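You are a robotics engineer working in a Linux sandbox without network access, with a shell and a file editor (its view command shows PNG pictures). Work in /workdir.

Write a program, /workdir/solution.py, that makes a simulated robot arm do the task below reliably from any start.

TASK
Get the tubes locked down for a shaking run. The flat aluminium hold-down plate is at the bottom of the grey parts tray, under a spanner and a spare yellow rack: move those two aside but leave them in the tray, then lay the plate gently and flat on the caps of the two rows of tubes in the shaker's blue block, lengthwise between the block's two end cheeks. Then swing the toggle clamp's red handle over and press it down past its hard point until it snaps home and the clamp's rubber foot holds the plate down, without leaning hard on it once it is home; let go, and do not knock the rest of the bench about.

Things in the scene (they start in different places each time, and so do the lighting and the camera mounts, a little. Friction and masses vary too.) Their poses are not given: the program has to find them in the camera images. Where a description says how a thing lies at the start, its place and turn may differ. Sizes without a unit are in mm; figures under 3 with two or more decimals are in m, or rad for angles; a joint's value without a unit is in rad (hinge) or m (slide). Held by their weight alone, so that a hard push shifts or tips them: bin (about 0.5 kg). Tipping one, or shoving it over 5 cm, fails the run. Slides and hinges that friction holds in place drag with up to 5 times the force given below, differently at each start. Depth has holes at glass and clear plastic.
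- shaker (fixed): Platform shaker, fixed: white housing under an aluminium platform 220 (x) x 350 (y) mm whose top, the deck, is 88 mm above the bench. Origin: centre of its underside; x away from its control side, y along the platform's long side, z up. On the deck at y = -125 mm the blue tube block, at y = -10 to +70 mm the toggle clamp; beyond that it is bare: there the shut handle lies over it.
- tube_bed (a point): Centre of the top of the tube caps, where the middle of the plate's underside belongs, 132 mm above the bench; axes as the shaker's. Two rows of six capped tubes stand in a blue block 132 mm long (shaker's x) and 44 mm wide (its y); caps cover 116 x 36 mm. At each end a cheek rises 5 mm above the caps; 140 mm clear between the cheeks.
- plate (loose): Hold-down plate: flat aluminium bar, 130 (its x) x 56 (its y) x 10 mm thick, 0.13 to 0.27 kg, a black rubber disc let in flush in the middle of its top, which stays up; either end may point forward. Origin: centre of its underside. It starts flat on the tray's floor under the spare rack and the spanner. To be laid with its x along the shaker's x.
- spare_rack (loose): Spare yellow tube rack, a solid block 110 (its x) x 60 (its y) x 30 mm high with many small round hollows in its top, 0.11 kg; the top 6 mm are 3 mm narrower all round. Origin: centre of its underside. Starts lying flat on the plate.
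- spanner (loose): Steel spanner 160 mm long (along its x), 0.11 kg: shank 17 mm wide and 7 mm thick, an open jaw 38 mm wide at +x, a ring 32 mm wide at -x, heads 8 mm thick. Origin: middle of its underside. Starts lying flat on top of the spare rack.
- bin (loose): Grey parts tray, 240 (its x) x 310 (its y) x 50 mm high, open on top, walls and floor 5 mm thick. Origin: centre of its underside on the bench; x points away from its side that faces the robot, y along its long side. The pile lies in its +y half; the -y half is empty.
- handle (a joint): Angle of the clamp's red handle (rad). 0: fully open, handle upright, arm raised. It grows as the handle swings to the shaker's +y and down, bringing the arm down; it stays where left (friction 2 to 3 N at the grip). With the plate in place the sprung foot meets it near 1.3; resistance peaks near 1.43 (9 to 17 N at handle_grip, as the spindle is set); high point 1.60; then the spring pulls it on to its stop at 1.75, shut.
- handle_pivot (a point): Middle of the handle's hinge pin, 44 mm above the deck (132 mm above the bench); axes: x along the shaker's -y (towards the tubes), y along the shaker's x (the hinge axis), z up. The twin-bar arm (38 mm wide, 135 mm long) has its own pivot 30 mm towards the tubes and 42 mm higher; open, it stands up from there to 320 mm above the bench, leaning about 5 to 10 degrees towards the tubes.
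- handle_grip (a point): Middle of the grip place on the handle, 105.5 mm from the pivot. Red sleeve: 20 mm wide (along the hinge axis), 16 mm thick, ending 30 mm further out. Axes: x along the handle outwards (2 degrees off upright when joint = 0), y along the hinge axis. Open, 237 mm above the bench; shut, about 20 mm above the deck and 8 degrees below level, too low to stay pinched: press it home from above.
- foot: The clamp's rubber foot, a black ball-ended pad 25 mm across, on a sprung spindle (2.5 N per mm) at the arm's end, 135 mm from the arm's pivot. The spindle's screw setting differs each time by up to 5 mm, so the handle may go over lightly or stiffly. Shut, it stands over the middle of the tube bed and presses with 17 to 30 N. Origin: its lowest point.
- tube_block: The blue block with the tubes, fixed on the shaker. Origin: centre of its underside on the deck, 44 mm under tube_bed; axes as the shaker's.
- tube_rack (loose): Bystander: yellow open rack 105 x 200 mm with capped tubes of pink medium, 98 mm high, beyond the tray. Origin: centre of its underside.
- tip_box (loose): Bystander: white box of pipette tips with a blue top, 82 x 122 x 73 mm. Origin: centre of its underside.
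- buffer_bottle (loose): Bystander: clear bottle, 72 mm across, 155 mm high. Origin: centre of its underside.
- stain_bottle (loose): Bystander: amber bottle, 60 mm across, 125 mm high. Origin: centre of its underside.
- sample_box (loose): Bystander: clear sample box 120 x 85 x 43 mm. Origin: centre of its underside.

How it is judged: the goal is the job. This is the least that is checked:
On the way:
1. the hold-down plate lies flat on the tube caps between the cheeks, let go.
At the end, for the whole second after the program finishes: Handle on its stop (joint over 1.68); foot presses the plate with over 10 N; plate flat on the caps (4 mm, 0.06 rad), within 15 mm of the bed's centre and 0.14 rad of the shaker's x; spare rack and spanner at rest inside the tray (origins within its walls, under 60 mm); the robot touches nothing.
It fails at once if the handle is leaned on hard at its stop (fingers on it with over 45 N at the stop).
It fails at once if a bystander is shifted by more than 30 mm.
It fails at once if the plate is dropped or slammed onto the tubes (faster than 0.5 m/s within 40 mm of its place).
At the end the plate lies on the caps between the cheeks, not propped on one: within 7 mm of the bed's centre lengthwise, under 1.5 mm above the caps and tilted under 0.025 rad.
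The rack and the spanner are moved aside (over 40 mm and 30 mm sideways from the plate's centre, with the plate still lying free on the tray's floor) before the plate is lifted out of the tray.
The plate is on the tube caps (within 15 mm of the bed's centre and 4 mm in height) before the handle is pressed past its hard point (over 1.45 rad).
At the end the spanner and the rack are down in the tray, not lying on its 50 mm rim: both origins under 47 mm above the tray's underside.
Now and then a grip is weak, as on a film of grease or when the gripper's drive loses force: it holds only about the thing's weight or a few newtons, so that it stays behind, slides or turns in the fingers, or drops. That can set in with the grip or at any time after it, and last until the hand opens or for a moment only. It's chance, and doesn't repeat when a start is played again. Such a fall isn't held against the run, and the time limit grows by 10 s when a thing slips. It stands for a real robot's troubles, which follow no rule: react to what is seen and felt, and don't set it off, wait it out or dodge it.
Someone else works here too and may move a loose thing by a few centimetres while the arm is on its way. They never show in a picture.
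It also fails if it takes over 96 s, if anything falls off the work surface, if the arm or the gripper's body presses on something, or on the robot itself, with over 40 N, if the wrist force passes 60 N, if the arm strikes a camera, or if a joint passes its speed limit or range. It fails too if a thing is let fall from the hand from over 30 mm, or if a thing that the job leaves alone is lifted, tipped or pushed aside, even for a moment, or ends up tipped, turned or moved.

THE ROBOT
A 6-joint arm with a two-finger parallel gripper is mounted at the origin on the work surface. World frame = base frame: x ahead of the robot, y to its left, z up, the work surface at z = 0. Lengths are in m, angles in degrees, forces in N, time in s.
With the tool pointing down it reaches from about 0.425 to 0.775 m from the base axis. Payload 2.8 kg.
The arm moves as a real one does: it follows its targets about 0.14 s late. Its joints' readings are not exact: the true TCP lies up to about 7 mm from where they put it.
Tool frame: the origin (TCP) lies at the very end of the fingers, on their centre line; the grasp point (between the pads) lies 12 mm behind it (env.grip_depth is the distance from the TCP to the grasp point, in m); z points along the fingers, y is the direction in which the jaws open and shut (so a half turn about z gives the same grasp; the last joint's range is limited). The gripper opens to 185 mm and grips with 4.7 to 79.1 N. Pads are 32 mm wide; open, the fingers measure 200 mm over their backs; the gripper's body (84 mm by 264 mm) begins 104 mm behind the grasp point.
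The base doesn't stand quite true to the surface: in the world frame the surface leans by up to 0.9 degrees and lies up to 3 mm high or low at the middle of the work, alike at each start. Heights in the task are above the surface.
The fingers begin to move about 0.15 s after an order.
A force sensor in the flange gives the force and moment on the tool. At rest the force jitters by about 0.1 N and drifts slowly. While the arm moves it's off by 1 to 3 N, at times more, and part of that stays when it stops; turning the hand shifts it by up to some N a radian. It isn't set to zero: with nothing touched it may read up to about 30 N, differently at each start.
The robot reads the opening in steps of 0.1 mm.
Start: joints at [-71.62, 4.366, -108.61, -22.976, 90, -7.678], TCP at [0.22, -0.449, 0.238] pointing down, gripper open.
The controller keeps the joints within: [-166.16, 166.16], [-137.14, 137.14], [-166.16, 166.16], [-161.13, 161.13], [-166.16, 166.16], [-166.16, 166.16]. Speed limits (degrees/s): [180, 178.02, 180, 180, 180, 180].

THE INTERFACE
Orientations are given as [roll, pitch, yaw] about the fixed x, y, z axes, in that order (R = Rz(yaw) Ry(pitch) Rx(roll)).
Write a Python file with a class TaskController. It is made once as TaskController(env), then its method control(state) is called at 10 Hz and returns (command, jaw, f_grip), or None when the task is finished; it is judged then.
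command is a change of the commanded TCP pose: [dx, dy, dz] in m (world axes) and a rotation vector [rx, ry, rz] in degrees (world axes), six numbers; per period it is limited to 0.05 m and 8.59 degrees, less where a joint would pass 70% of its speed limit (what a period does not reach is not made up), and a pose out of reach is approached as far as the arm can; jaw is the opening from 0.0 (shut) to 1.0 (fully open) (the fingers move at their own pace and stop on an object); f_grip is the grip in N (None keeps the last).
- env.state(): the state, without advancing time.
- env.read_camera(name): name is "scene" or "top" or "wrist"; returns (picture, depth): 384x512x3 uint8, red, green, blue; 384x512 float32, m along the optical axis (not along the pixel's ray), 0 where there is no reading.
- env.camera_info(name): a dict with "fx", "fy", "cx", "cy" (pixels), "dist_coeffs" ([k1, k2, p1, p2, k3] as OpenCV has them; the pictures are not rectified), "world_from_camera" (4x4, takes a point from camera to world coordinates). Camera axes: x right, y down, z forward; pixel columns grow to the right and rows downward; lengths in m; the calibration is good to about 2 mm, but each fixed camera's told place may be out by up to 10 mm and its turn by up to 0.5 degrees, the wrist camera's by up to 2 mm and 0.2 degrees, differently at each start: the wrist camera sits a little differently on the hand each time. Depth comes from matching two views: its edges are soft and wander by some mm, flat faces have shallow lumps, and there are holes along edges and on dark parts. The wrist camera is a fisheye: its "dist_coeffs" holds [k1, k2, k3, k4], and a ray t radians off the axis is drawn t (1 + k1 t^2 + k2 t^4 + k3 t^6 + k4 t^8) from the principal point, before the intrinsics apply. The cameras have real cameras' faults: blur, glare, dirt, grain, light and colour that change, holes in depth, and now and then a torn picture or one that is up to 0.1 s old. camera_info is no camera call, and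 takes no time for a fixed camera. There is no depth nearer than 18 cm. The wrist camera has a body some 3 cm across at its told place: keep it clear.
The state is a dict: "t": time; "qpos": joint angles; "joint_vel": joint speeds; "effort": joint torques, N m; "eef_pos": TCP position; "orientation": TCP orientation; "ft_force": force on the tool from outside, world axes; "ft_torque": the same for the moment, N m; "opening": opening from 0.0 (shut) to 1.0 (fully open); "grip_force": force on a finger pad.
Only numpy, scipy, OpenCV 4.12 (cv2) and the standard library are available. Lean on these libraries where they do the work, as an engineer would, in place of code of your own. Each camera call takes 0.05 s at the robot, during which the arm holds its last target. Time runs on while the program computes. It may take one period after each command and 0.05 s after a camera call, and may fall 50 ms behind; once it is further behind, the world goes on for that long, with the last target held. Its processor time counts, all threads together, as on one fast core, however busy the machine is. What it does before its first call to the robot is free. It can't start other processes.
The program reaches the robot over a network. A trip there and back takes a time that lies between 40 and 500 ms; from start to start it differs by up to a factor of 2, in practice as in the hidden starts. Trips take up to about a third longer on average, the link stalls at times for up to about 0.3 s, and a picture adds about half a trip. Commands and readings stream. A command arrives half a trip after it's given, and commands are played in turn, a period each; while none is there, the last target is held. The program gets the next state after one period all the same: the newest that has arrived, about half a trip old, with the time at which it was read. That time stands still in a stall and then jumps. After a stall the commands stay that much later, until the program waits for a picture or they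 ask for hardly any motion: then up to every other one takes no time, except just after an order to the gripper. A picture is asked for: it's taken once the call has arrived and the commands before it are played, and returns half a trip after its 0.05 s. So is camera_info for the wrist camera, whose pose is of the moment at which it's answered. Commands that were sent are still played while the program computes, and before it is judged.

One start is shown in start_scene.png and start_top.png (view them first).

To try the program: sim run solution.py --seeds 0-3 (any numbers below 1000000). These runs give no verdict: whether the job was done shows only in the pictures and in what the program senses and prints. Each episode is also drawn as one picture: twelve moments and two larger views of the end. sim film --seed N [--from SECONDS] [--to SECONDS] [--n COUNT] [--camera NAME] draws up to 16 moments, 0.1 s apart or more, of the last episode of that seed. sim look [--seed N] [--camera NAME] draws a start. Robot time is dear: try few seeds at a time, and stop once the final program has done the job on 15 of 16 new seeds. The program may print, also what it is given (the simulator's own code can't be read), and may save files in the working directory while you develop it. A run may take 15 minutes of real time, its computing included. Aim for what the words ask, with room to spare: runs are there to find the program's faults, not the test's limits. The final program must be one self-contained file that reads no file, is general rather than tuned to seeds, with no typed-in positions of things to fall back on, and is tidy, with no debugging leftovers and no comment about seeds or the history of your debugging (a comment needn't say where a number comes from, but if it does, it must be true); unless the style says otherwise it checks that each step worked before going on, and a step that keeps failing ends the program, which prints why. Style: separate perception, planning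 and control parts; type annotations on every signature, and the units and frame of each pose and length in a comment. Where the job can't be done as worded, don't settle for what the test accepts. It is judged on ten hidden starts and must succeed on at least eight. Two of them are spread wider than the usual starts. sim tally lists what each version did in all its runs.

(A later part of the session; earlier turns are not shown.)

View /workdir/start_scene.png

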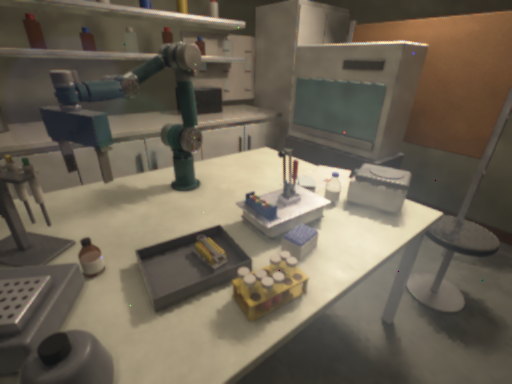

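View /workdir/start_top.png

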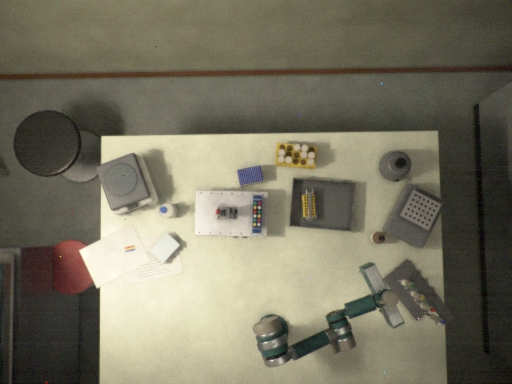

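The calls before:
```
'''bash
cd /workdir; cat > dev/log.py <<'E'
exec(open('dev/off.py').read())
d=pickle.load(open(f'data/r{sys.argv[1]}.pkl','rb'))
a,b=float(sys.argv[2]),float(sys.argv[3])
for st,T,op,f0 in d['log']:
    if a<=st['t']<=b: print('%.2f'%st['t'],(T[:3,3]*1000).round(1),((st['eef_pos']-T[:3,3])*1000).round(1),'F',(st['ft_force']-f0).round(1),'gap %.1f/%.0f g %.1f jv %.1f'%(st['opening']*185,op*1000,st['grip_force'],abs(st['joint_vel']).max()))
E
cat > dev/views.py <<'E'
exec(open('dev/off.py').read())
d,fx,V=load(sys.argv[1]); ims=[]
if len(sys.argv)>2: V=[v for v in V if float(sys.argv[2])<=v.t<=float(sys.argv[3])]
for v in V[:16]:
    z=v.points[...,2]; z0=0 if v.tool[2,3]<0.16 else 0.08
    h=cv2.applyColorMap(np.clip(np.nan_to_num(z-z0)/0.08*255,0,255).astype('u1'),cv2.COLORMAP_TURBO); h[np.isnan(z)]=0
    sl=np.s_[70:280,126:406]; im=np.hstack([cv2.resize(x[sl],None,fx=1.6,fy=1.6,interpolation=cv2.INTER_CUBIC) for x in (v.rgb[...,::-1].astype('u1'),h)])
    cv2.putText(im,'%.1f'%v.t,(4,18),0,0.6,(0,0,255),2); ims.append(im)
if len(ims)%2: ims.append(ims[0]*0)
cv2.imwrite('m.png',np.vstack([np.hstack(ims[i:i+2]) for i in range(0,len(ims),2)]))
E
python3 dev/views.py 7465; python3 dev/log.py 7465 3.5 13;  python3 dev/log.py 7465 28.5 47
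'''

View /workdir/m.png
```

```text
3.51 [ 476.5 -148.9   89.6] [-2.5 -3.   9.4] F [-1.6  4.3 -9.7] gap 41.0/41 g 0.0 jv 24.5
3.61 [ 476.5 -148.9   89.6] [ 0.7 -1.6  3.3] F [-2.3  3.7 -9.5] gap 41.0/41 g 0.0 jv 9.4
3.71 [ 476.5 -148.9   89.6] [ 1.5 -1.3  2.5] F [-2.5  3.4 -8.2] gap 41.0/41 g 0.0 jv 3.1
3.81 [ 476.5 -148.9   89.6] [ 1.4 -1.2  2.4] F [-2.6  3.3 -8.3] gap 41.0/41 g 0.0 jv 1.1
3.90 [ 477.  -148.4   87.3] [ 0.5 -1.5  4.5] F [-2.5  3.2 -8.1] gap 41.0/41 g 0.0 jv 0.5
4.40 [ 477.  -148.4   87.3] [-0.3 -1.1  3.2] F [-2.7  3.9 -7.8] gap 41.0/41 g 0.0 jv 0.9
4.50 [ 477.  -148.4   83.9] [ 0.4 -1.3  6.4] F [0. 0. 0.] gap 41.0/41 g 0.0 jv 10.3
4.61 [ 477.  -148.4   75.2] [-0.2 -0.4 13. ] F [-1.   0.6 -0.7] gap 41.0/41 g 0.0 jv 5.1
4.71 [ 477.  -148.4   64.4] [ 0.1 -0.4 22.5] F [-0.9  0.2  0.2] gap 41.0/41 g 0.0 jv 8.2
4.80 [ 477.  -148.4   55.6] [ 0.9 -0.7 28. ] F [-0.8  0.2 -0.1] gap 41.0/41 g 0.0 jv 16.0
4.90 [ 477.  -148.4   52.3] [ 0.9 -0.7 23.2] F [-0.2  0.  -0.1] gap 41.0/41 g 0.0 jv 21.7
5.01 [ 477.  -148.4   52.3] [ 0.2 -0.4 12.2] F [-0.1 -0.2 -0.9] gap 41.0/41 g 0.0 jv 19.8
5.11 [ 477.  -148.4   52.3] [-0.6 -0.   4.3] F [-1.4  0.1 -1.4] gap 41.0/41 g 0.0 jv 12.1
5.21 [ 477.  -148.4   52.3] [-0.5 -0.   1.1] F [-1.  -0.2 -0.9] gap 41.0/41 g 0.0 jv 4.6
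5.31 [ 477.  -148.4   52.3] [ 0.1 -0.3  1. ] F [-0.6 -0.  -0.8] gap 41.0/41 g 0.0 jv 1.5
5.41 [ 477.  -148.4   51.1] [ 0.5 -0.5  2.5] F [0. 0. 0.] gap 41.0/41 g 0.0 jv 0.4
5.51 [ 477.  -148.4   49.9] [ 0.5 -0.5  3.7] F [ 0.  -0.3  0.1] gap 41.0/41 g 0.0 jv 0.2
5.60 [ 477.  -148.4   48.7] [ 0.5 -0.5  4.7] F [-0.1 -0.4  0.2] gap 41.0/41 g 0.0 jv 1.6
5.71 [ 477.  -148.4   47.5] [ 0.4 -0.5  4.6] F [ 0.4 -0.7  0.2] gap 41.0/41 g 0.0 jv 2.4
5.81 [ 477.  -148.4   46.3] [ 0.2 -0.4  4.4] F [ 0.4  0.2 -0.1] gap 41.0/41 g 0.0 jv 2.7
5.91 [ 477.  -148.4   45.1] [ 0.2 -0.4  4.3] F [ 0.4 -0.2  0. ] gap 41.0/41 g 0.0 jv 2.8
6.00 [ 477.  -148.4   43.9] [ 0.2 -0.4  4.4] F [0.9 0.  0.3] gap 41.0/41 g 0.0 jv 2.8
6.10 [ 477.  -148.4   42.7] [ 0.2 -0.4  4.4] F [ 0.4  0.5 -0. ] gap 41.0/41 g 0.0 jv 2.8
6.21 [ 477.  -148.4   46.2] [ 0.6 -0.6  0. ] F [-1.7  0.7  8.3] gap 41.0/41 g 4.3 jv 4.2
6.31 [ 477.  -148.4   47.2] [ 1.6 -1.1 -1. ] F [-2.9  1.2 14.7] gap 41.0/41 g 7.6 jv 3.1
6.41 [ 477.  -148.4   47.2] [ 1.8 -1.2 -1. ] F [-2.5  1.5 15.8] gap 41.0/41 g 8.1 jv 0.1
6.51 [ 477.  -148.4   47.2] [ 1.3 -0.9 -0.9] F [ 1.  -0.9  5.3] gap 41.0/41 g 2.8 jv 3.4
6.61 [ 477.  -148.4   47.2] [ 0.5 -0.5 -0.9] F [ 1.2 -0.4  2.7] gap 41.0/41 g 1.6 jv 2.9
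6.71 [ 477.  -148.4   47.2] [-0.3 -0.2 -0.9] F [0.8 0.1 0.3] gap 41.0/41 g 0.3 jv 2.2
6.81 [ 477.  -148.4   47.2] [-0.6 -0.  -0.7] F [ 0.3 -0.1 -0.4] gap 41.0/0 g 0.0 jv 0.8
6.91 [ 477.  -148.4   47.2] [-0.5  0.1 -0.3] F [-0.1  0.4 -0.2] gap 41.0/0 g 0.0 jv 0.6
7.01 [ 477.  -148.4   47.2] [-0.5  0.1  0. ] F [ 0.1 -0.  -0.2] gap 41.0/0 g 0.0 jv 0.4
7.10 [ 477.  -148.4   47.2] [-0.5  0.1  0.2] F [ 0.1  0.4 -0.3] gap 33.4/0 g 0.0 jv 0.2
7.21 [ 477.  -148.4   47.2] [-0.5  0.1  0.2] F [ 0.1  0.7 -0.1] gap 16.6/0 g 34.9 jv 1.2
7.31 [ 477.  -148.4   47.2] [-0.5  0.1  0.2] F [ 0.5  0.2 -0.9] gap 16.6/0 g 34.9 jv 0.1
7.41 [ 477.  -148.4   51.2] [-0.5  0.1 -3.8] F [ 0.1  0.1 -0.9] gap 16.6/0 g 34.9 jv 0.1
7.51 [ 477.  -148.4   59.2] [ -0.5   0.1 -11.7] F [ 0.3  0.4 -1.2] gap 16.6/0 g 34.9 jv 0.5
7.61 [ 477.  -148.4   63.2] [ -1.2   0.4 -15.2] F [ 0.3  0.3 -2.3] gap 16.6/0 g 34.9 jv 6.6
7.70 [ 477.  -148.4   63.2] [ -1.2   0.4 -11.6] F [ 0.2  0.3 -2.5] gap 17.0/0 g 10.3 jv 13.3
7.81 [ 476.3 -153.9   63.2] [ 0.9  5.3 -3.8] F [ 0.8  0.1 -1.4] gap 16.3/0 g 35.0 jv 10.7
7.91 [ 474.5 -168.9   63.2] [ 3.6 19.9  0.7] F [ 0.5  0.2 -0.5] gap 16.3/0 g 35.0 jv 4.5
8.00 [ 471.9 -189.4   63.2] [ 5.8 40.1  1.2] F [ 0.2  0.7 -1.3] gap 16.3/0 g 35.0 jv 13.9
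8.10 [ 469.3 -210.    63.2] [ 7.3 54.8  1.4] F [ 0.4  1.5 -1.1] gap 16.3/0 g 35.0 jv 41.5
8.21 [ 467.5 -225.    63.2] [ 8.  54.5  3. ] F [-1.8  1.1 -0.1] gap 16.3/0 g 35.0 jv 67.5
8.31 [ 466.8 -230.5   63.2] [ 6.6 41.   3.5] F [-1.2 -1.3 -1.2] gap 16.3/0 g 35.0 jv 75.6
8.40 [ 466.8 -230.5   63.2] [ 4.5 23.8  3.5] F [-1.3 -2.1 -0.4] gap 16.3/0 g 35.0 jv 66.0
8.50 [ 466.8 -230.5   63.2] [2.7 9.4 3.6] F [-1.3 -2.3 -1.3] gap 16.3/0 g 35.0 jv 39.6
8.61 [ 466.8 -230.5   63.2] [1.6 2.  3.6] F [-1.7 -3.3 -1.9] gap 16.3/0 g 35.0 jv 14.1
8.70 [ 466.8 -230.5   63.2] [1.3 0.5 3.1] F [-1.7 -2.3 -1.1] gap 16.3/0 g 35.0 jv 5.0
8.81 [ 466.8 -230.5   63.2] [0.8 0.3 2.1] F [-1.4 -2.  -1.4] gap 16.3/0 g 35.0 jv 1.4
8.91 [ 466.8 -230.5   60.8] [0.5 0.1 3.9] F [0. 0. 0.] gap 16.3/0 g 35.0 jv 0.6
9.01 [ 466.8 -230.5   53.9] [ 0.4 -0.1 10.4] F [-0.1  0.   0.2] gap 16.3/0 g 35.0 jv 0.4
9.11 [ 466.8 -230.5   44. ] [-0.1  0.  19.2] F [-0.5 -0.3  0.5] gap 16.3/0 g 35.0 jv 2.7
9.21 [ 466.8 -230.5   32.9] [ 1.  -0.9 27.9] F [-0.7 -0.6  0.3] gap 16.3/0 g 35.0 jv 12.6
9.31 [ 466.8 -230.5   23. ] [ 2.8 -2.2 32.4] F [ 0.3 -0.9  0.9] gap 16.3/0 g 35.0 jv 18.5
9.41 [ 466.8 -230.5   16.1] [ 2.  -1.7 29. ] F [-0.7 -0.2  1. ] gap 16.3/0 g 35.0 jv 21.2
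9.45 [ 466.8 -230.5   13.7] [ 1.8 -1.6 26.9] F [-0.1  0.   0.5] gap 16.3/0 g 35.0 jv 21.5
9.61 [ 466.8 -230.5   13.7] [ 1.2 -1.2 10.9] F [ 0.8 -0.6  0.6] gap 16.3/0 g 35.0 jv 16.6
9.71 [ 466.8 -230.5   13.7] [ 0.6 -0.9  4.2] F [-0.2 -0.4 -1. ] gap 16.3/0 g 35.0 jv 9.7
9.81 [ 466.8 -230.5   13.7] [ 0.3 -0.6  1.4] F [-0.1 -0.5 -0.2] gap 16.3/0 g 35.0 jv 3.8
9.90 [ 466.8 -230.5   13.7] [ 0.5 -0.8  1.3] F [-0.1 -0.1  0.2] gap 16.3/0 g 35.0 jv 1.4
10.00 [ 466.8 -230.5   12.5] [ 0.6 -0.8  2.6] F [0. 0. 0.] gap 16.3/0 g 35.0 jv 0.3
10.10 [ 466.8 -230.5   11.3] [ 0.5 -0.8  3.8] F [-0.2  0.1  0.1] gap 16.3/0 g 35.0 jv 0.2
10.20 [ 466.8 -230.5   10.1] [ 0.5 -0.8  4.7] F [-0.2  0.2  0. ] gap 16.3/0 g 35.0 jv 1.4
10.31 [ 466.8 -230.5    8.9] [ 0.3 -0.6  4.6] F [-0.  -0.2 -0.2] gap 16.3/0 g 35.0 jv 2.3
10.40 [ 466.8 -230.5    7.7] [ 0.2 -0.5  4.5] F [-0.3  0.6  0.1] gap 16.3/0 g 35.0 jv 2.5
10.51 [ 466.8 -230.5    6.5] [ 0.4 -0.6  4.5] F [-0.5  0.8  2. ] gap 16.3/0 g 35.0 jv 2.7
10.60 [ 466.8 -230.5    5.3] [ 0.6 -0.8  4.9] F [-0.7  0.6  3.7] gap 16.3/0 g 35.0 jv 2.5
10.71 [ 466.8 -230.5    9.2] [ 0.9 -0.9  0. ] F [-2.2  1.5 12. ] gap 16.3/0 g 35.0 jv 4.0
10.81 [ 466.8 -230.5    9.2] [ 1.8 -1.5 -0.1] F [-4.3  2.7 20. ] gap 16.3/41 g 35.0 jv 2.8
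10.90 [ 466.8 -230.5    9.2] [ 1.9 -1.6 -0.1] F [-4.2  3.2 20.6] gap 16.3/41 g 35.0 jv 0.1
11.00 [ 466.8 -230.5    9.2] [ 1.7 -1.4  0. ] F [ 1.1 -0.2  7.6] gap 16.3/41 g 35.0 jv 2.0
11.11 [ 466.8 -230.5    9.2] [ 0.5 -0.5 -0.9] F [-0.7  0.3 -0.1] gap 25.3/41 g 0.0 jv 2.6
11.21 [ 466.8 -230.5    9.2] [ 0.1 -0.3 -1. ] F [-0.5  0.6  0.1] gap 38.4/41 g 0.0 jv 1.1
11.31 [ 466.8 -230.5   14.1] [ 0.2 -0.3 -5.1] F [-0.7  0.3  0.2] gap 40.7/41 g 0.0 jv 1.1
11.41 [ 466.8 -230.5   27.5] [  0.3  -0.4 -17.9] F [-0.4  0.1  0.1] gap 41.0/41 g 0.0 jv 1.0
11.51 [ 466.8 -230.5   45.7] [ -0.3  -0.  -35.1] F [-0.2  0.4 -0.9] gap 41.0/41 g 0.0 jv 7.6
11.61 [ 466.8 -230.5   63.9] [ -1.8   1.  -48.3] F [-0.6  0.2 -0.5] gap 41.0/41 g 0.0 jv 20.4
11.71 [ 466.8 -230.5   77.3] [ -3.7   2.3 -50.4] F [-0.4  0.4 -0.5] gap 41.0/41 g 0.0 jv 32.0
11.81 [ 466.8 -230.5   82.2] [ -3.3   2.  -38.3] F [-0.7  0.2  0.3] gap 41.0/41 g 0.0 jv 36.4
11.91 [ 466.8 -230.5   82.2] [ -2.3   1.3 -20.7] F [0.7 0.5 1.5] gap 41.0/41 g 0.0 jv 31.6
12.00 [ 466.8 -230.1   82.2] [-1.6  0.5 -8.5] F [ 0.1 -0.2  0.7] gap 41.0/154 g 0.0 jv 19.8
12.10 [ 466.8 -228.9   82.2] [-1.3 -0.9 -2. ] F [-0.3  0.5  0.8] gap 41.0/154 g 0.0 jv 8.0
12.20 [ 466.8 -227.    82.2] [-1.2 -2.9 -0.8] F [0.  0.6 0.4] gap 41.0/154 g 0.0 jv 2.5
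12.31 [ 466.8 -224.3   82.2] [-1.3 -5.6 -0.9] F [-0.2  0.9  0.3] gap 50.0/154 g 0.0 jv 12.8
12.41 [ 466.8 -220.9   82.2] [-1.2 -9.1 -0.4] F [-0.9  0.9 -0.2] gap 67.5/154 g 0.0 jv 22.1
12.50 [ 466.8 -216.9   82.2] [ -0.6 -12.4   0.4] F [0.5 1.5 0.3] gap 84.6/154 g 0.0 jv 31.7
12.60 [ 466.8 -212.4   82.2] [  0.5 -15.2   1.3] F [1.1 1.7 1. ] gap 103.4/154 g 0.0 jv 41.5
12.70 [ 466.9 -207.4   82.2] [  0.2 -16.8   1.1] F [0.7 0.7 0.5] gap 122.4/154 g 0.0 jv 50.8
12.81 [ 466.9 -202.    82.2] [  0.  -17.6   0.8] F [1.2 2.4 0.5] gap 142.7/154 g 0.0 jv 59.6
12.90 [ 466.9 -196.4   82.2] [  0.1 -19.1   0.8] F [1.5 2.1 0. ] gap 152.4/154 g 0.0 jv 66.3
28.68 [ 463.8 -139.    80.1] [ 0.4 -0.4  2.5] F [0. 0. 0.] gap 155.3/154 g 0.0 jv 1.7
28.78 [ 463.8 -139.    75.2] [ 0.1 -0.9  7.3] F [-0.1  0.3 -0.1] gap 154.1/154 g 0.0 jv 0.7
28.88 [ 463.8 -139.    67.6] [-0.  -1.2 15. ] F [-0.2  0.2 -0.2] gap 154.1/154 g 0.0 jv 0.4
28.98 [ 463.8 -139.    57.9] [ 0.1 -1.4 24.7] F [-0.   0.4 -0.2] gap 154.1/154 g 0.0 jv 1.5
29.07 [ 463.8 -139.    47.3] [ 0.3 -1.5 34.7] F [ 0.3 -0.   0.1] gap 154.1/154 g 0.0 jv 5.4
29.18 [ 463.8 -139.    36.6] [ 0.5 -1.3 42. ] F [-0.2 -0.4  0.2] gap 154.1/154 g 0.0 jv 12.3
29.28 [ 463.8 -139.    27. ] [ 0.5 -1.  45.3] F [-0.8 -0.5 -0.2] gap 154.1/154 g 0.0 jv 18.4
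29.38 [ 463.8 -139.    19.4] [ 0.4 -0.8 44.3] F [-0.3 -0.5  0. ] gap 154.1/154 g 0.0 jv 23.1
29.48 [ 463.8 -139.    14.5] [ 0.2 -0.7 40.1] F [ 0.3  0.2 -0.4] gap 154.1/154 g 0.0 jv 25.3
29.58 [ 463.8 -139.    12.8] [ 0.  -0.6 30.3] F [-1.   0.5 -0.5] gap 154.1/154 g 0.0 jv 25.2
29.68 [ 463.8 -139.    12.8] [-0.2 -0.5 20.1] F [-0.2  0.2 -1.1] gap 154.1/154 g 0.0 jv 22.5
29.78 [ 463.8 -139.    12.8] [-0.5 -0.3 11.2] F [-0.7  1.2  0.1] gap 154.1/154 g 0.0 jv 17.7
29.88 [ 463.8 -139.    12.8] [-0.7 -0.2  5.2] F [-0.2  0.6 -0.9] gap 154.1/154 g 0.0 jv 12.1
29.98 [ 463.8 -139.    12.8] [-0.5 -0.3  1.6] F [ 0.3  0.4 -0.4] gap 154.1/154 g 0.0 jv 5.4
30.08 [ 463.8 -139.    12.8] [-0.1 -0.5  1. ] F [ 0.1 -0.3 -0.2] gap 154.1/154 g 0.0 jv 1.8
30.15 [ 463.8 -139.    11.6] [ 0.2 -0.6  2.3] F [0. 0. 0.] gap 154.1/154 g 0.0 jv 0.9
30.15 [ 463.8 -139.    10.4] [ 0.2 -0.6  3.5] F [0. 0. 0.] gap 154.1/154 g 0.0 jv 0.9
30.38 [ 463.8 -139.     9.2] [ 0.5 -0.6  4.9] F [ 0.5  0.6 -0.2] gap 154.1/154 g 0.0 jv 0.3
30.48 [ 463.8 -139.     8. ] [ 0.5 -0.6  5.7] F [ 0.5  0.4 -0.1] gap 154.1/154 g 0.0 jv 1.5
30.57 [ 463.8 -139.     6.8] [ 0.5 -0.6  6. ] F [ 0.5 -0.3 -0.2] gap 154.1/154 g 0.0 jv 2.5
30.68 [ 463.8 -139.     5.6] [ 0.  -0.4  5.7] F [0.  0.4 0.1] gap 154.1/154 g 0.0 jv 2.9
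30.78 [ 463.8 -139.     4.4] [ 0.  -0.4  5.6] F [0.3 0.9 0.1] gap 154.1/154 g 0.0 jv 2.8
30.88 [ 463.8 -139.     3.2] [ 0.1 -0.4  5.7] F [0.2 0.3 0.2] gap 154.1/154 g 0.0 jv 2.8
30.98 [ 463.8 -139.     2. ] [ 0.1 -0.4  5.7] F [0.1 0.2 0.2] gap 154.1/154 g 0.0 jv 2.8
31.07 [ 463.8 -139.     2. ] [ 0.1 -0.4  4.6] F [-0.1  0.  -0.1] gap 154.1/154 g 0.0 jv 2.8
31.18 [ 463.8 -139.     5.9] [ 0.5 -0.6  0. ] F [-6.8  5.1 26.9] gap 154.1/154 g 13.6 jv 4.7
31.28 [ 463.8 -139.     8.5] [ 1.6 -1.1 -2.4] F [-9.4  6.9 40.3] gap 154.1/154 g 20.5 jv 3.7
31.38 [ 463.8 -139.    11.2] [ 2.  -1.3 -4.9] F [-9.6  6.5 43. ] gap 154.1/154 g 21.9 jv 0.0
31.48 [ 463.8 -139.    11.2] [ 1.2 -0.9 -4.9] F [ 1.7 -0.9  1.6] gap 154.1/154 g 0.8 jv 7.5
31.58 [ 463.8 -139.    11.2] [-0.4 -0.2 -4.3] F [-0.1  0.4 -1.1] gap 154.1/154 g 0.0 jv 7.4
31.68 [ 463.8 -139.    11.2] [-0.6 -0.1 -1.7] F [ 0.4  0.6 -0.4] gap 154.1/154 g 0.0 jv 4.5
31.78 [ 463.8 -139.    11.2] [-0.5 -0.1 -0.3] F [ 0.4  0.5 -0.6] gap 154.1/154 g 0.0 jv 1.6
31.82 [ 463.8 -139.    11.2] [-0.6 -0.1 -0.1] F [ 0.5  0.4 -0.3] gap 154.1/154 g 0.0 jv 1.3
31.82 [ 463.8 -139.    11.2] [-0.6 -0.1 -0.1] F [ 0.5  0.4 -0.3] gap 154.1/154 g 0.0 jv 1.3
32.08 [ 463.8 -139.    11.2] [-0.8  0.   0.1] F [ 0.5  0.4 -0.8] gap 154.1/0 g 0.0 jv 0.2
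32.18 [ 463.8 -139.    11.2] [-0.8  0.   0.2] F [ 0.6  0.2 -0.5] gap 154.1/0 g 0.0 jv 0.1
32.28 [ 463.8 -139.    11.2] [-0.8  0.   0.2] F [ 0.6  0.4 -0.6] gap 154.1/0 g 0.0 jv 0.1
32.38 [ 463.8 -139.    11.2] [-0.8  0.   0.2] F [ 0.   0.4 -0.7] gap 154.1/0 g 0.0 jv 0.2
32.48 [ 463.8 -139.    11.2] [-0.3 -0.2  0.5] F [ 0.3  0.5 -0.7] gap 142.3/0 g 0.0 jv 0.5
32.58 [ 463.8 -139.    11.2] [-0.  -0.3  0.7] F [ 0.5  0.2 -1.7] gap 129.2/0 g 55.0 jv 0.1
32.67 [ 463.8 -139.    15.2] [-0.  -0.4 -3.3] F [ 0.3  0.1 -1.6] gap 129.2/0 g 55.0 jv 0.0
32.77 [ 463.8 -139.    23.2] [ -0.   -0.4 -11.3] F [ 0.2  0.2 -1.3] gap 129.2/0 g 55.0 jv 0.0
32.88 [ 463.8 -139.    27.2] [ -0.1  -0.3 -15.3] F [ 0.8 -0.2 -1.3] gap 129.2/0 g 55.0 jv 1.5
32.98 [ 463.8 -139.    27.2] [ -0.6  -0.1 -14.4] F [ 0.2  0.2 -2.9] gap 129.2/0 g 55.0 jv 7.9
33.08 [ 463.8 -139.    27.2] [ -0.7  -0.  -10.2] F [ 0.5  0.7 -2.9] gap 129.2/0 g 55.0 jv 13.4
33.18 [ 463.8 -139.    27.2] [ 0.5 -0.6 -2.6] F [ 1.2  0.7 -1.1] gap 129.2/0 g 55.0 jv 10.8
33.27 [ 463.8 -139.    27.2] [ 1.1 -0.9  1. ] F [ 1.2  0.5 -1.9] gap 129.2/0 g 55.0 jv 4.1
33.38 [ 463.8 -139.    27.2] [ 0.6 -0.6  1.2] F [ 0.5  0.7 -2.2] gap 129.2/0 g 55.0 jv 1.5
33.48 [ 463.8 -139.    32.3] [ 0.2 -0.5 -4.3] F [ 0.4  0.8 -2.5] gap 129.2/0 g 55.0 jv 0.3
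33.95 [ 463.8 -139.    47. ] [  0.1  -0.4 -19. ] F [ 0.6  0.4 -1.9] gap 129.2/0 g 55.0 jv 1.0
34.04 [ 463.8 -139.    68.9] [ -0.8   0.  -40.6] F [ 0.6  0.3 -2.8] gap 129.2/0 g 55.0 jv 8.2
34.15 [ 463.8 -139.    94.8] [ -1.4   0.3 -60.4] F [ 0.9  0.3 -3.5] gap 129.2/0 g 55.0 jv 26.1
34.24 [ 463.8 -139.   120.7] [ -1.5   0.3 -73.9] F [ 0.3  0.1 -4. ] gap 129.2/0 g 55.0 jv 43.3
34.35 [ 463.8 -139.   142.7] [ -0.9   0.1 -73.4] F [ 1.2  0.2 -3.2] gap 129.2/0 g 55.0 jv 57.9
34.44 [ 463.8 -139.   157.3] [ -0.1  -0.3 -65. ] F [-0.5  0.2 -3.1] gap 129.2/0 g 55.0 jv 62.6
34.55 [ 463.8 -139.   162.5] [  0.8  -0.7 -42.5] F [-1.   0.7 -1. ] gap 129.2/0 g 55.0 jv 57.3
34.65 [ 465.3 -135.   162.5] [ -0.1  -5.  -20.7] F [ 0.2  0.6 -0.6] gap 129.2/0 g 55.0 jv 43.3
34.75 [ 469.6 -123.4  162.5] [ -4.1 -16.7  -6.1] F [ 0.6  0.3 -0.5] gap 129.2/0 g 55.0 jv 24.0
34.85 [ 476.2 -105.3  162.5] [-10.9 -34.1   0. ] F [ 0.  -0.2 -1.5] gap 129.2/0 g 55.0 jv 9.2
34.94 [484.6 -82.6 162.5] [-18.6 -51.9   0.3] F [-0.3 -0.9 -3.5] gap 129.2/0 g 55.0 jv 10.7
35.04 [493.9 -57.3 162.5] [-23.9 -65.7   1.1] F [ 0.1 -0.5 -2.7] gap 129.2/0 g 55.0 jv 18.6
35.14 [503.1 -32.1 162.5] [-26.4 -73.6   2.2] F [ 1.1 -2.3 -2.1] gap 129.2/0 g 55.0 jv 25.1
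35.25 [511.5  -9.3 162.5] [-26.  -72.6   2.3] F [-0.7 -1.3 -1.1] gap 129.2/0 g 55.0 jv 29.6
35.35 [518.1   8.7 162.5] [-23.6 -66.2   2.3] F [ 0.7 -0.3 -0.8] gap 129.2/0 g 55.0 jv 30.6
35.44 [522.4  20.3 162.5] [-19.7 -55.4   2.3] F [-0.7 -0.3 -2.5] gap 129.2/0 g 55.0 jv 28.9
35.55 [523.9  24.3 162.5] [-12.5 -35.3   2.2] F [ 0.8  0.1 -1.7] gap 129.2/0 g 55.0 jv 23.9
35.64 [523.9  24.3 162.5] [ -6.7 -18.9   2.2] F [ 1.3  1.2 -2.6] gap 129.2/0 g 55.0 jv 17.8
35.75 [523.9  24.3 162.5] [-2.2 -6.4  2. ] F [ 0.4  1.4 -2.6] gap 129.2/0 g 55.0 jv 9.3
35.85 [523.9  24.3 162.5] [-0.5 -1.7  1.5] F [-0.4  0.8 -2.3] gap 129.2/0 g 55.0 jv 3.5
35.95 [523.9  24.3 162.5] [-0.2 -0.9  1.1] F [-0.1  0.3 -1.8] gap 129.2/0 g 55.0 jv 1.2
36.04 [523.9  24.3 158.5] [-0.  -0.9  5. ] F [0. 0. 0.] gap 129.2/0 g 55.0 jv 0.4
36.15 [523.9  24.3 150.5] [ 0.1 -0.9 13. ] F [-0.1 -0.1  0.2] gap 129.2/0 g 55.0 jv 0.3
36.25 [523.9  24.3 146.5] [-0.1 -0.8 15.8] F [-0.6  0.3 -1.1] gap 129.2/0 g 55.0 jv 3.0
36.35 [523.9  24.3 146.5] [ 2.7 -0.9 14. ] F [ 0.  -0.7  0.9] gap 129.2/0 g 55.0 jv 14.3
36.44 [523.9  24.3 146.5] [ 1.6 -0.7  7.3] F [-0.2  0.4 -0.9] gap 129.2/0 g 55.0 jv 11.0
36.55 [523.9  24.3 146.5] [-0.2 -0.5  1.4] F [ 0.8  0.2 -1.1] gap 129.2/0 g 55.0 jv 4.7
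36.65 [523.9  24.3 146.5] [ 0.1 -0.5  0.7] F [ 0.1  0.3 -0.7] gap 129.2/0 g 55.0 jv 1.8
36.75 [523.9  24.3 145.3] [ 0.4 -0.5  2.2] F [0. 0. 0.] gap 129.2/0 g 55.0 jv 0.5
36.85 [523.9  24.3 144.1] [ 0.4 -0.5  3.3] F [0.1 0.2 0.2] gap 129.2/0 g 55.0 jv 0.4
36.94 [523.9  24.3 142.9] [ 0.4 -0.5  4.5] F [0.6 0.3 0.3] gap 129.2/0 g 55.0 jv 1.8
37.05 [523.9  24.3 141.7] [ 0.4 -0.5  4.8] F [ 0.5 -0.2 -0.1] gap 129.2/0 g 55.0 jv 2.3
37.15 [523.9  24.3 140.5] [ 0.2 -0.5  4.5] F [ 0.1 -0.1  0.3] gap 129.2/0 g 55.0 jv 2.6
37.24 [523.9  24.3 139.3] [ 0.1 -0.5  4.5] F [ 0.1 -0.4  0.1] gap 129.2/0 g 55.0 jv 2.6
37.34 [523.9  24.3 138.1] [ 0.1 -0.5  4.4] F [ 0.6 -0.2  0.3] gap 129.2/0 g 55.0 jv 2.7
37.44 [523.9  24.3 136.9] [ 0.2 -0.5  4.4] F [ 0.6 -0.4 -0. ] gap 129.2/0 g 55.0 jv 2.7
37.55 [523.9  24.3 140.6] [ 0.7 -0.5  0. ] F [-0.8 -0.4  6.5] gap 129.2/0 g 55.0 jv 3.1
37.65 [523.9  24.3 140.6] [ 1.7 -0.6  0.1] F [-3.1 -0.1 16.2] gap 129.2/154 g 55.0 jv 2.5
37.75 [523.9  24.3 140.6] [ 1.8 -0.6  0.1] F [-2.5 -0.2 15.8] gap 129.2/154 g 55.0 jv 0.0
37.84 [523.9  24.3 140.6] [ 1.8 -0.6  0.1] F [ 1.2 -0.2 15.7] gap 129.2/154 g 55.0 jv 0.2
37.95 [523.9  24.3 140.6] [ 0.5 -0.5 -1. ] F [ 3.  -0.1  4.5] gap 138.2/154 g 2.6 jv 1.0
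38.05 [523.9  24.3 140.6] [-0.4 -0.4 -1.7] F [-0.  -0.   1.2] gap 151.4/154 g 0.0 jv 2.3
38.15 [523.5  22.9 146.4] [-0.5  1.1 -7.3] F [ 0.3 -0.   1.3] gap 153.6/154 g 0.0 jv 0.9
38.24 [522.6  19.5 160.4] [  0.4   4.5 -20.8] F [ 0.7 -0.5  1.7] gap 153.9/154 g 0.0 jv 0.8
38.34 [521.6  16.  174.4] [  0.3   8.  -33.8] F [ 0.8 -0.2  0.8] gap 153.9/154 g 0.0 jv 8.3
38.44 [521.2  14.6 180.1] [  0.1   9.3 -33.4] F [ 0.9 -0.1  0.5] gap 153.9/154 g 0.0 jv 21.0
38.55 [521.2  14.6 180.1] [  0.2   6.8 -19.8] F [-0.4  0.1  1.2] gap 154.1/154 g 0.0 jv 26.4
38.65 [521.2  14.6 180.1] [ 0.8  4.1 -7.1] F [0.2 0.4 1.4] gap 154.1/154 g 0.0 jv 17.8
38.75 [521.2  14.6 180.1] [ 0.8  2.3 -0.5] F [0.9 0.4 1.8] gap 154.1/154 g 0.0 jv 7.3
38.85 [521.2  14.6 180.1] [0.  1.2 0.2] F [ 0.5 -0.2  1. ] gap 154.1/154 g 0.0 jv 2.5
38.95 [521.2  14.6 185.8] [-0.4  0.5 -5.8] F [0.9 0.6 1.1] gap 154.1/154 g 0.0 jv 0.7
39.33 [521.2  14.6 201.3] [ -0.   -0.5 -20.7] F [0.2 1.  1.3] gap 154.1/154 g 0.0 jv 0.4
39.44 [521.2  14.6 222.4] [ -0.5  -0.5 -40.5] F [0.3 0.3 0.9] gap 154.1/154 g 0.0 jv 9.1
39.53 [521.2  14.6 243.5] [ -1.1  -0.5 -56. ] F [ 0.2  0.5 -0.4] gap 154.1/154 g 0.0 jv 23.4
39.64 [521.2  14.6 258.9] [ -0.8  -0.5 -56. ] F [1.2 1.2 0.1] gap 154.1/154 g 0.0 jv 37.7
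39.74 [521.2  14.6 264.6] [ -0.   -0.6 -41.7] F [ 0.3 -0.6  0.8] gap 154.1/154 g 0.0 jv 42.0
39.84 [522.4  20.9 264.6] [ -0.2  -7.  -21.4] F [-0.2  0.3  1.7] gap 154.1/154 g 0.0 jv 35.6
39.94 [525.6  38.8 264.6] [ -2.8 -24.9  -6.4] F [1.1 0.1 1.8] gap 154.1/154 g 0.0 jv 20.8
40.04 [530.4  65.6 264.6] [ -7.4 -51.3   0.1] F [ 0.  -1.   1.8] gap 154.1/154 g 0.0 jv 9.1
40.14 [536.   97.2 264.6] [-12.7 -75.6   2.3] F [-0.2 -2.3  1.7] gap 154.1/154 g 0.0 jv 20.0
40.24 [541.7 128.9 264.6] [-15.4 -89.7   2.9] F [-0.6 -2.1  2.2] gap 154.1/154 g 0.0 jv 32.4
40.33 [546.5 155.7 264.6] [-16.1 -93.5   2.8] F [ 0.6 -0.7  0.1] gap 154.1/154 g 0.0 jv 40.2
40.44 [549.7 173.6 264.6] [-13.3 -79.    2.8] F [ 0.3 -0.1  0.8] gap 154.1/154 g 0.0 jv 42.1
40.54 [550.8 179.9 264.6] [ -8.9 -55.1   2.8] F [1.5 0.2 0.9] gap 154.1/154 g 0.0 jv 41.1
40.63 [550.8 179.9 264.6] [ -4.6 -31.1   2.7] F [0.1 0.2 1.4] gap 154.1/50 g 0.0 jv 36.5
40.74 [550.8 179.9 264.6] [ -1.3 -11.6   2.5] F [0.6 1.3 0.8] gap 154.1/50 g 0.0 jv 21.1
40.84 [550.8 179.9 264.6] [-0.  -3.8  2.3] F [-0.1  0.8  0.6] gap 154.1/50 g 0.0 jv 7.1
40.94 [550.8 179.9 264.6] [ 0.  -2.1  1.9] F [-0.4 -0.   0.6] gap 145.1/50 g 0.0 jv 2.0
41.04 [551.2 181.3 260.9] [-0.4 -3.3  5.3] F [-0.2  0.   0.8] gap 127.4/50 g 0.0 jv 0.7
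41.43 [552.2 184.8 252.1] [-1.2 -5.7 13.4] F [ 0.5 -0.3  0.2] gap 55.0/50 g 0.0 jv 0.3
41.53 [553.2 188.3 243.2] [-2.4 -8.6 21.4] F [-0.3 -0.7  0.4] gap 50.7/50 g 0.0 jv 1.9
41.62 [553.6 189.8 239.5] [-0.5 -7.9 23.2] F [ 0.6 -0.5  1.5] gap 50.1/50 g 0.0 jv 12.4
41.73 [553.6 189.8 239.5] [ 0.  -4.8 14. ] F [ 0.4 -0.3  0.7] gap 50.0/50 g 0.0 jv 13.0
41.83 [553.6 189.8 239.5] [-0.5 -2.5  4.9] F [-0.3 -0.6 -0.6] gap 50.0/50 g 0.0 jv 8.5
41.93 [553.6 189.8 239.5] [-0.4 -1.2  1.1] F [ 0.5 -0.4  0.1] gap 50.0/50 g 0.0 jv 3.5
42.03 [553.6 189.8 239.5] [ 0.2 -0.8  1. ] F [ 0.3 -0.4  0.3] gap 50.0/50 g 0.0 jv 1.2
42.13 [553.6 189.8 239.5] [ 0.4 -0.7  1.1] F [0. 0. 0.] gap 50.0/0 g 0.0 jv 0.3
42.23 [553.6 189.8 239.5] [ 0.4 -0.7  1. ] F [-0.1  0.2  0.4] gap 50.0/0 g 0.0 jv 0.2
42.33 [553.6 189.8 239.5] [ 0.3 -0.7  0.9] F [-0.4 -0.1 -0.1] gap 50.0/0 g 0.0 jv 0.1
42.42 [553.6 189.8 239.5] [ 0.3 -0.7  0.8] F [-0.3  0.1  0.1] gap 41.1/0 g 0.0 jv 0.1
42.52 [553.6 189.8 239.5] [ 0.2 -0.6  0.8] F [-0.2  0.1  0.2] gap 23.4/0 g 0.0 jv 0.1
42.63 [553.6 189.8 239.5] [-0.  -0.3  0.7] F [-12.3  -3.2  11.1] gap 20.1/0 g 15.0 jv 0.0
42.73 [553.7 190.3 239.5] [-0.1 -0.8  0.7] F [-12.4  -3.1  10.8] gap 20.1/0 g 15.0 jv 0.0
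42.83 [554.  191.9 239.4] [-0.4 -2.4  0.8] F [-12.1  -3.3  10.8] gap 20.1/0 g 15.0 jv 0.0
42.93 [554.5 194.5 239.2] [-0.9 -5.1  1. ] F [-12.3  -3.1  10.9] gap 20.1/0 g 15.0 jv 0.1
43.02 [555.1 198.1 238.8] [-1.7 -8.5  1.4] F [-7.6 -5.5  8.4] gap 20.1/0 g 15.0 jv 0.7
43.13 [556.  202.6 238.2] [ -2.4 -12.2   2. ] F [-6.3 -5.9 13.2] gap 20.1/0 g 15.0 jv 2.0
43.23 [557.  207.9 237.2] [ -2.8 -14.7   2.7] F [-10.8  -4.3  13.4] gap 20.1/0 g 15.0 jv 3.5
43.33 [558.1 213.7 235.7] [ -3.3 -17.3   3.7] F [-9.3 -4.4 12.3] gap 20.1/0 g 15.0 jv 4.9
43.43 [559.3 220.1 233.8] [ -3.6 -18.9   4.9] F [-9.9 -4.  11.9] gap 20.1/0 g 15.0 jv 5.8
43.52 [560.6 226.7 231.4] [ -4.  -20.8   6.4] F [-9.1 -3.7 11.5] gap 20.1/0 g 15.0 jv 6.4
43.63 [562.  233.5 228.4] [ -4.  -21.2   7.8] F [-8.3 -3.7 11. ] gap 20.1/0 g 15.0 jv 6.8
43.73 [563.3 240.2 224.9] [ -4.1 -21.5   9.3] F [-8.5 -2.2 10.7] gap 20.1/0 g 15.0 jv 7.0
43.83 [564.6 246.6 220.9] [ -4.1 -21.3  10.8] F [-7.2 -2.7 10.1] gap 20.1/0 g 15.0 jv 7.5
43.88 [565.8 252.7 216.7] [ -4.8 -24.5  13.9] F [-6.1 -3.  10.1] gap 20.1/0 g 15.0 jv 7.7
44.03 [566.9 258.2 212.2] [ -4.  -19.8  13.2] F [-2.1 -1.9 12. ] gap 20.1/0 g 15.0 jv 7.6
44.12 [567.9 263.2 207.7] [ -4.1 -20.   14.9] F [-0.8 -1.2 11. ] gap 20.1/0 g 15.0 jv 6.3
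44.23 [568.8 267.5 203.4] [ -3.9 -19.   15.7] F [-0.2 -0.9 11.2] gap 20.1/0 g 15.0 jv 7.2
44.33 [569.6 271.1 199.4] [ -3.5 -17.   15.5] F [-1.  -0.1 10.2] gap 20.1/0 g 15.0 jv 7.4
44.43 [570.2 274.  195.9] [ -3.  -14.3  14.2] F [0.1 1.3 9.9] gap 20.1/0 g 15.0 jv 6.9
44.53 [570.6 276.2 193. ] [ -2.5 -11.9  12.8] F [ 1.3  1.2 10.2] gap 20.1/0 g 15.0 jv 6.3
44.62 [571.  277.8 190.8] [-2.1 -9.9 11.2] F [ 1.5  0.  10. ] gap 20.1/0 g 15.0 jv 5.6
44.73 [571.2 278.7 189.5] [-1.6 -7.3  8.5] F [1.5 1.1 8.4] gap 20.1/0 g 15.0 jv 4.6
44.83 [571.2 279.  189. ] [-1.2 -5.3  6. ] F [1.8 1.8 8.5] gap 20.1/0 g 15.0 jv 3.7
44.92 [571.2 279.  189. ] [-0.8 -3.5  3.6] F [2.7 2.  8.4] gap 20.1/0 g 15.0 jv 2.7
45.02 [571.2 279.  189. ] [-0.6 -2.2  1.9] F [3.1 1.7 8.5] gap 20.1/0 g 15.0 jv 1.6
45.13 [571.2 279.  189. ] [-0.4 -1.6  1. ] F [2.6 1.1 8.4] gap 20.1/50 g 15.0 jv 0.5
45.23 [571.2 279.  189. ] [-0.4 -1.5  0.8] F [2.7 0.9 8.3] gap 20.1/50 g 15.0 jv 0.1
45.33 [571.2 279.  189. ] [-0.4 -1.4  0.7] F [2.2 0.9 8.3] gap 20.1/50 g 15.0 jv 0.1
45.42 [571.2 279.  189. ] [-0.7 -1.3  0.2] F [-0.7  0.  -1.3] gap 23.2/50 g 0.0 jv 1.7
45.53 [571.2 279.  189. ] [-0.8 -1.2 -0.7] F [-0.4 -0.2 -0.6] gap 40.4/50 g 0.0 jv 0.5
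45.56 [571.2 279.  189. ] [-0.8 -1.2 -0.8] F [-0.3 -0.2  0.1] gap 44.3/50 g 0.0 jv 0.3
45.73 [571.2 279.  193.8] [ 0.  -0.8 -4.7] F [-0.4  0.5  0.5] gap 49.8/50 g 0.0 jv 1.0
45.83 [571.2 279.  206.3] [  0.4  -0.7 -16.7] F [-0.2  0.1  0.4] gap 50.0/50 g 0.0 jv 0.5
45.93 [571.2 279.  221.8] [  0.1  -0.3 -31.9] F [-0.5  0.9 -0.1] gap 50.0/50 g 0.0 jv 4.2
46.03 [571.2 279.  234.3] [ -0.6  -0.6 -43. ] F [-0.1  0.2 -1.5] gap 50.0/50 g 0.0 jv 13.5
46.13 [571.2 279.  239. ] [ -0.9  -0.7 -39.9] F [-0.5  0.5 -1.1] gap 50.0/50 g 0.0 jv 21.5
46.23 [571.2 279.  239. ] [ -0.2  -0.4 -27. ] F [-0.2  0.1  0.6] gap 50.0/50 g 0.0 jv 24.0
46.33 [571.2 279.  239. ] [  0.8   0.1 -12.1] F [-0.3  0.2 -0.4] gap 50.0/50 g 0.0 jv 17.9
46.43 [571.2 279.  239. ] [ 1.   0.2 -3.8] F [-0.2  1.1 -0.1] gap 50.0/50 g 0.0 jv 8.8
46.52 [571.2 279.  239. ] [ 0.5 -0.1 -1.3] F [-0.1  0.6 -0.4] gap 50.0/50 g 0.0 jv 3.5
46.63 [571.2 279.  239. ] [-0.1 -0.3 -0.9] F [ 0.   0.2 -0. ] gap 50.0/0 g 0.0 jv 1.0
```

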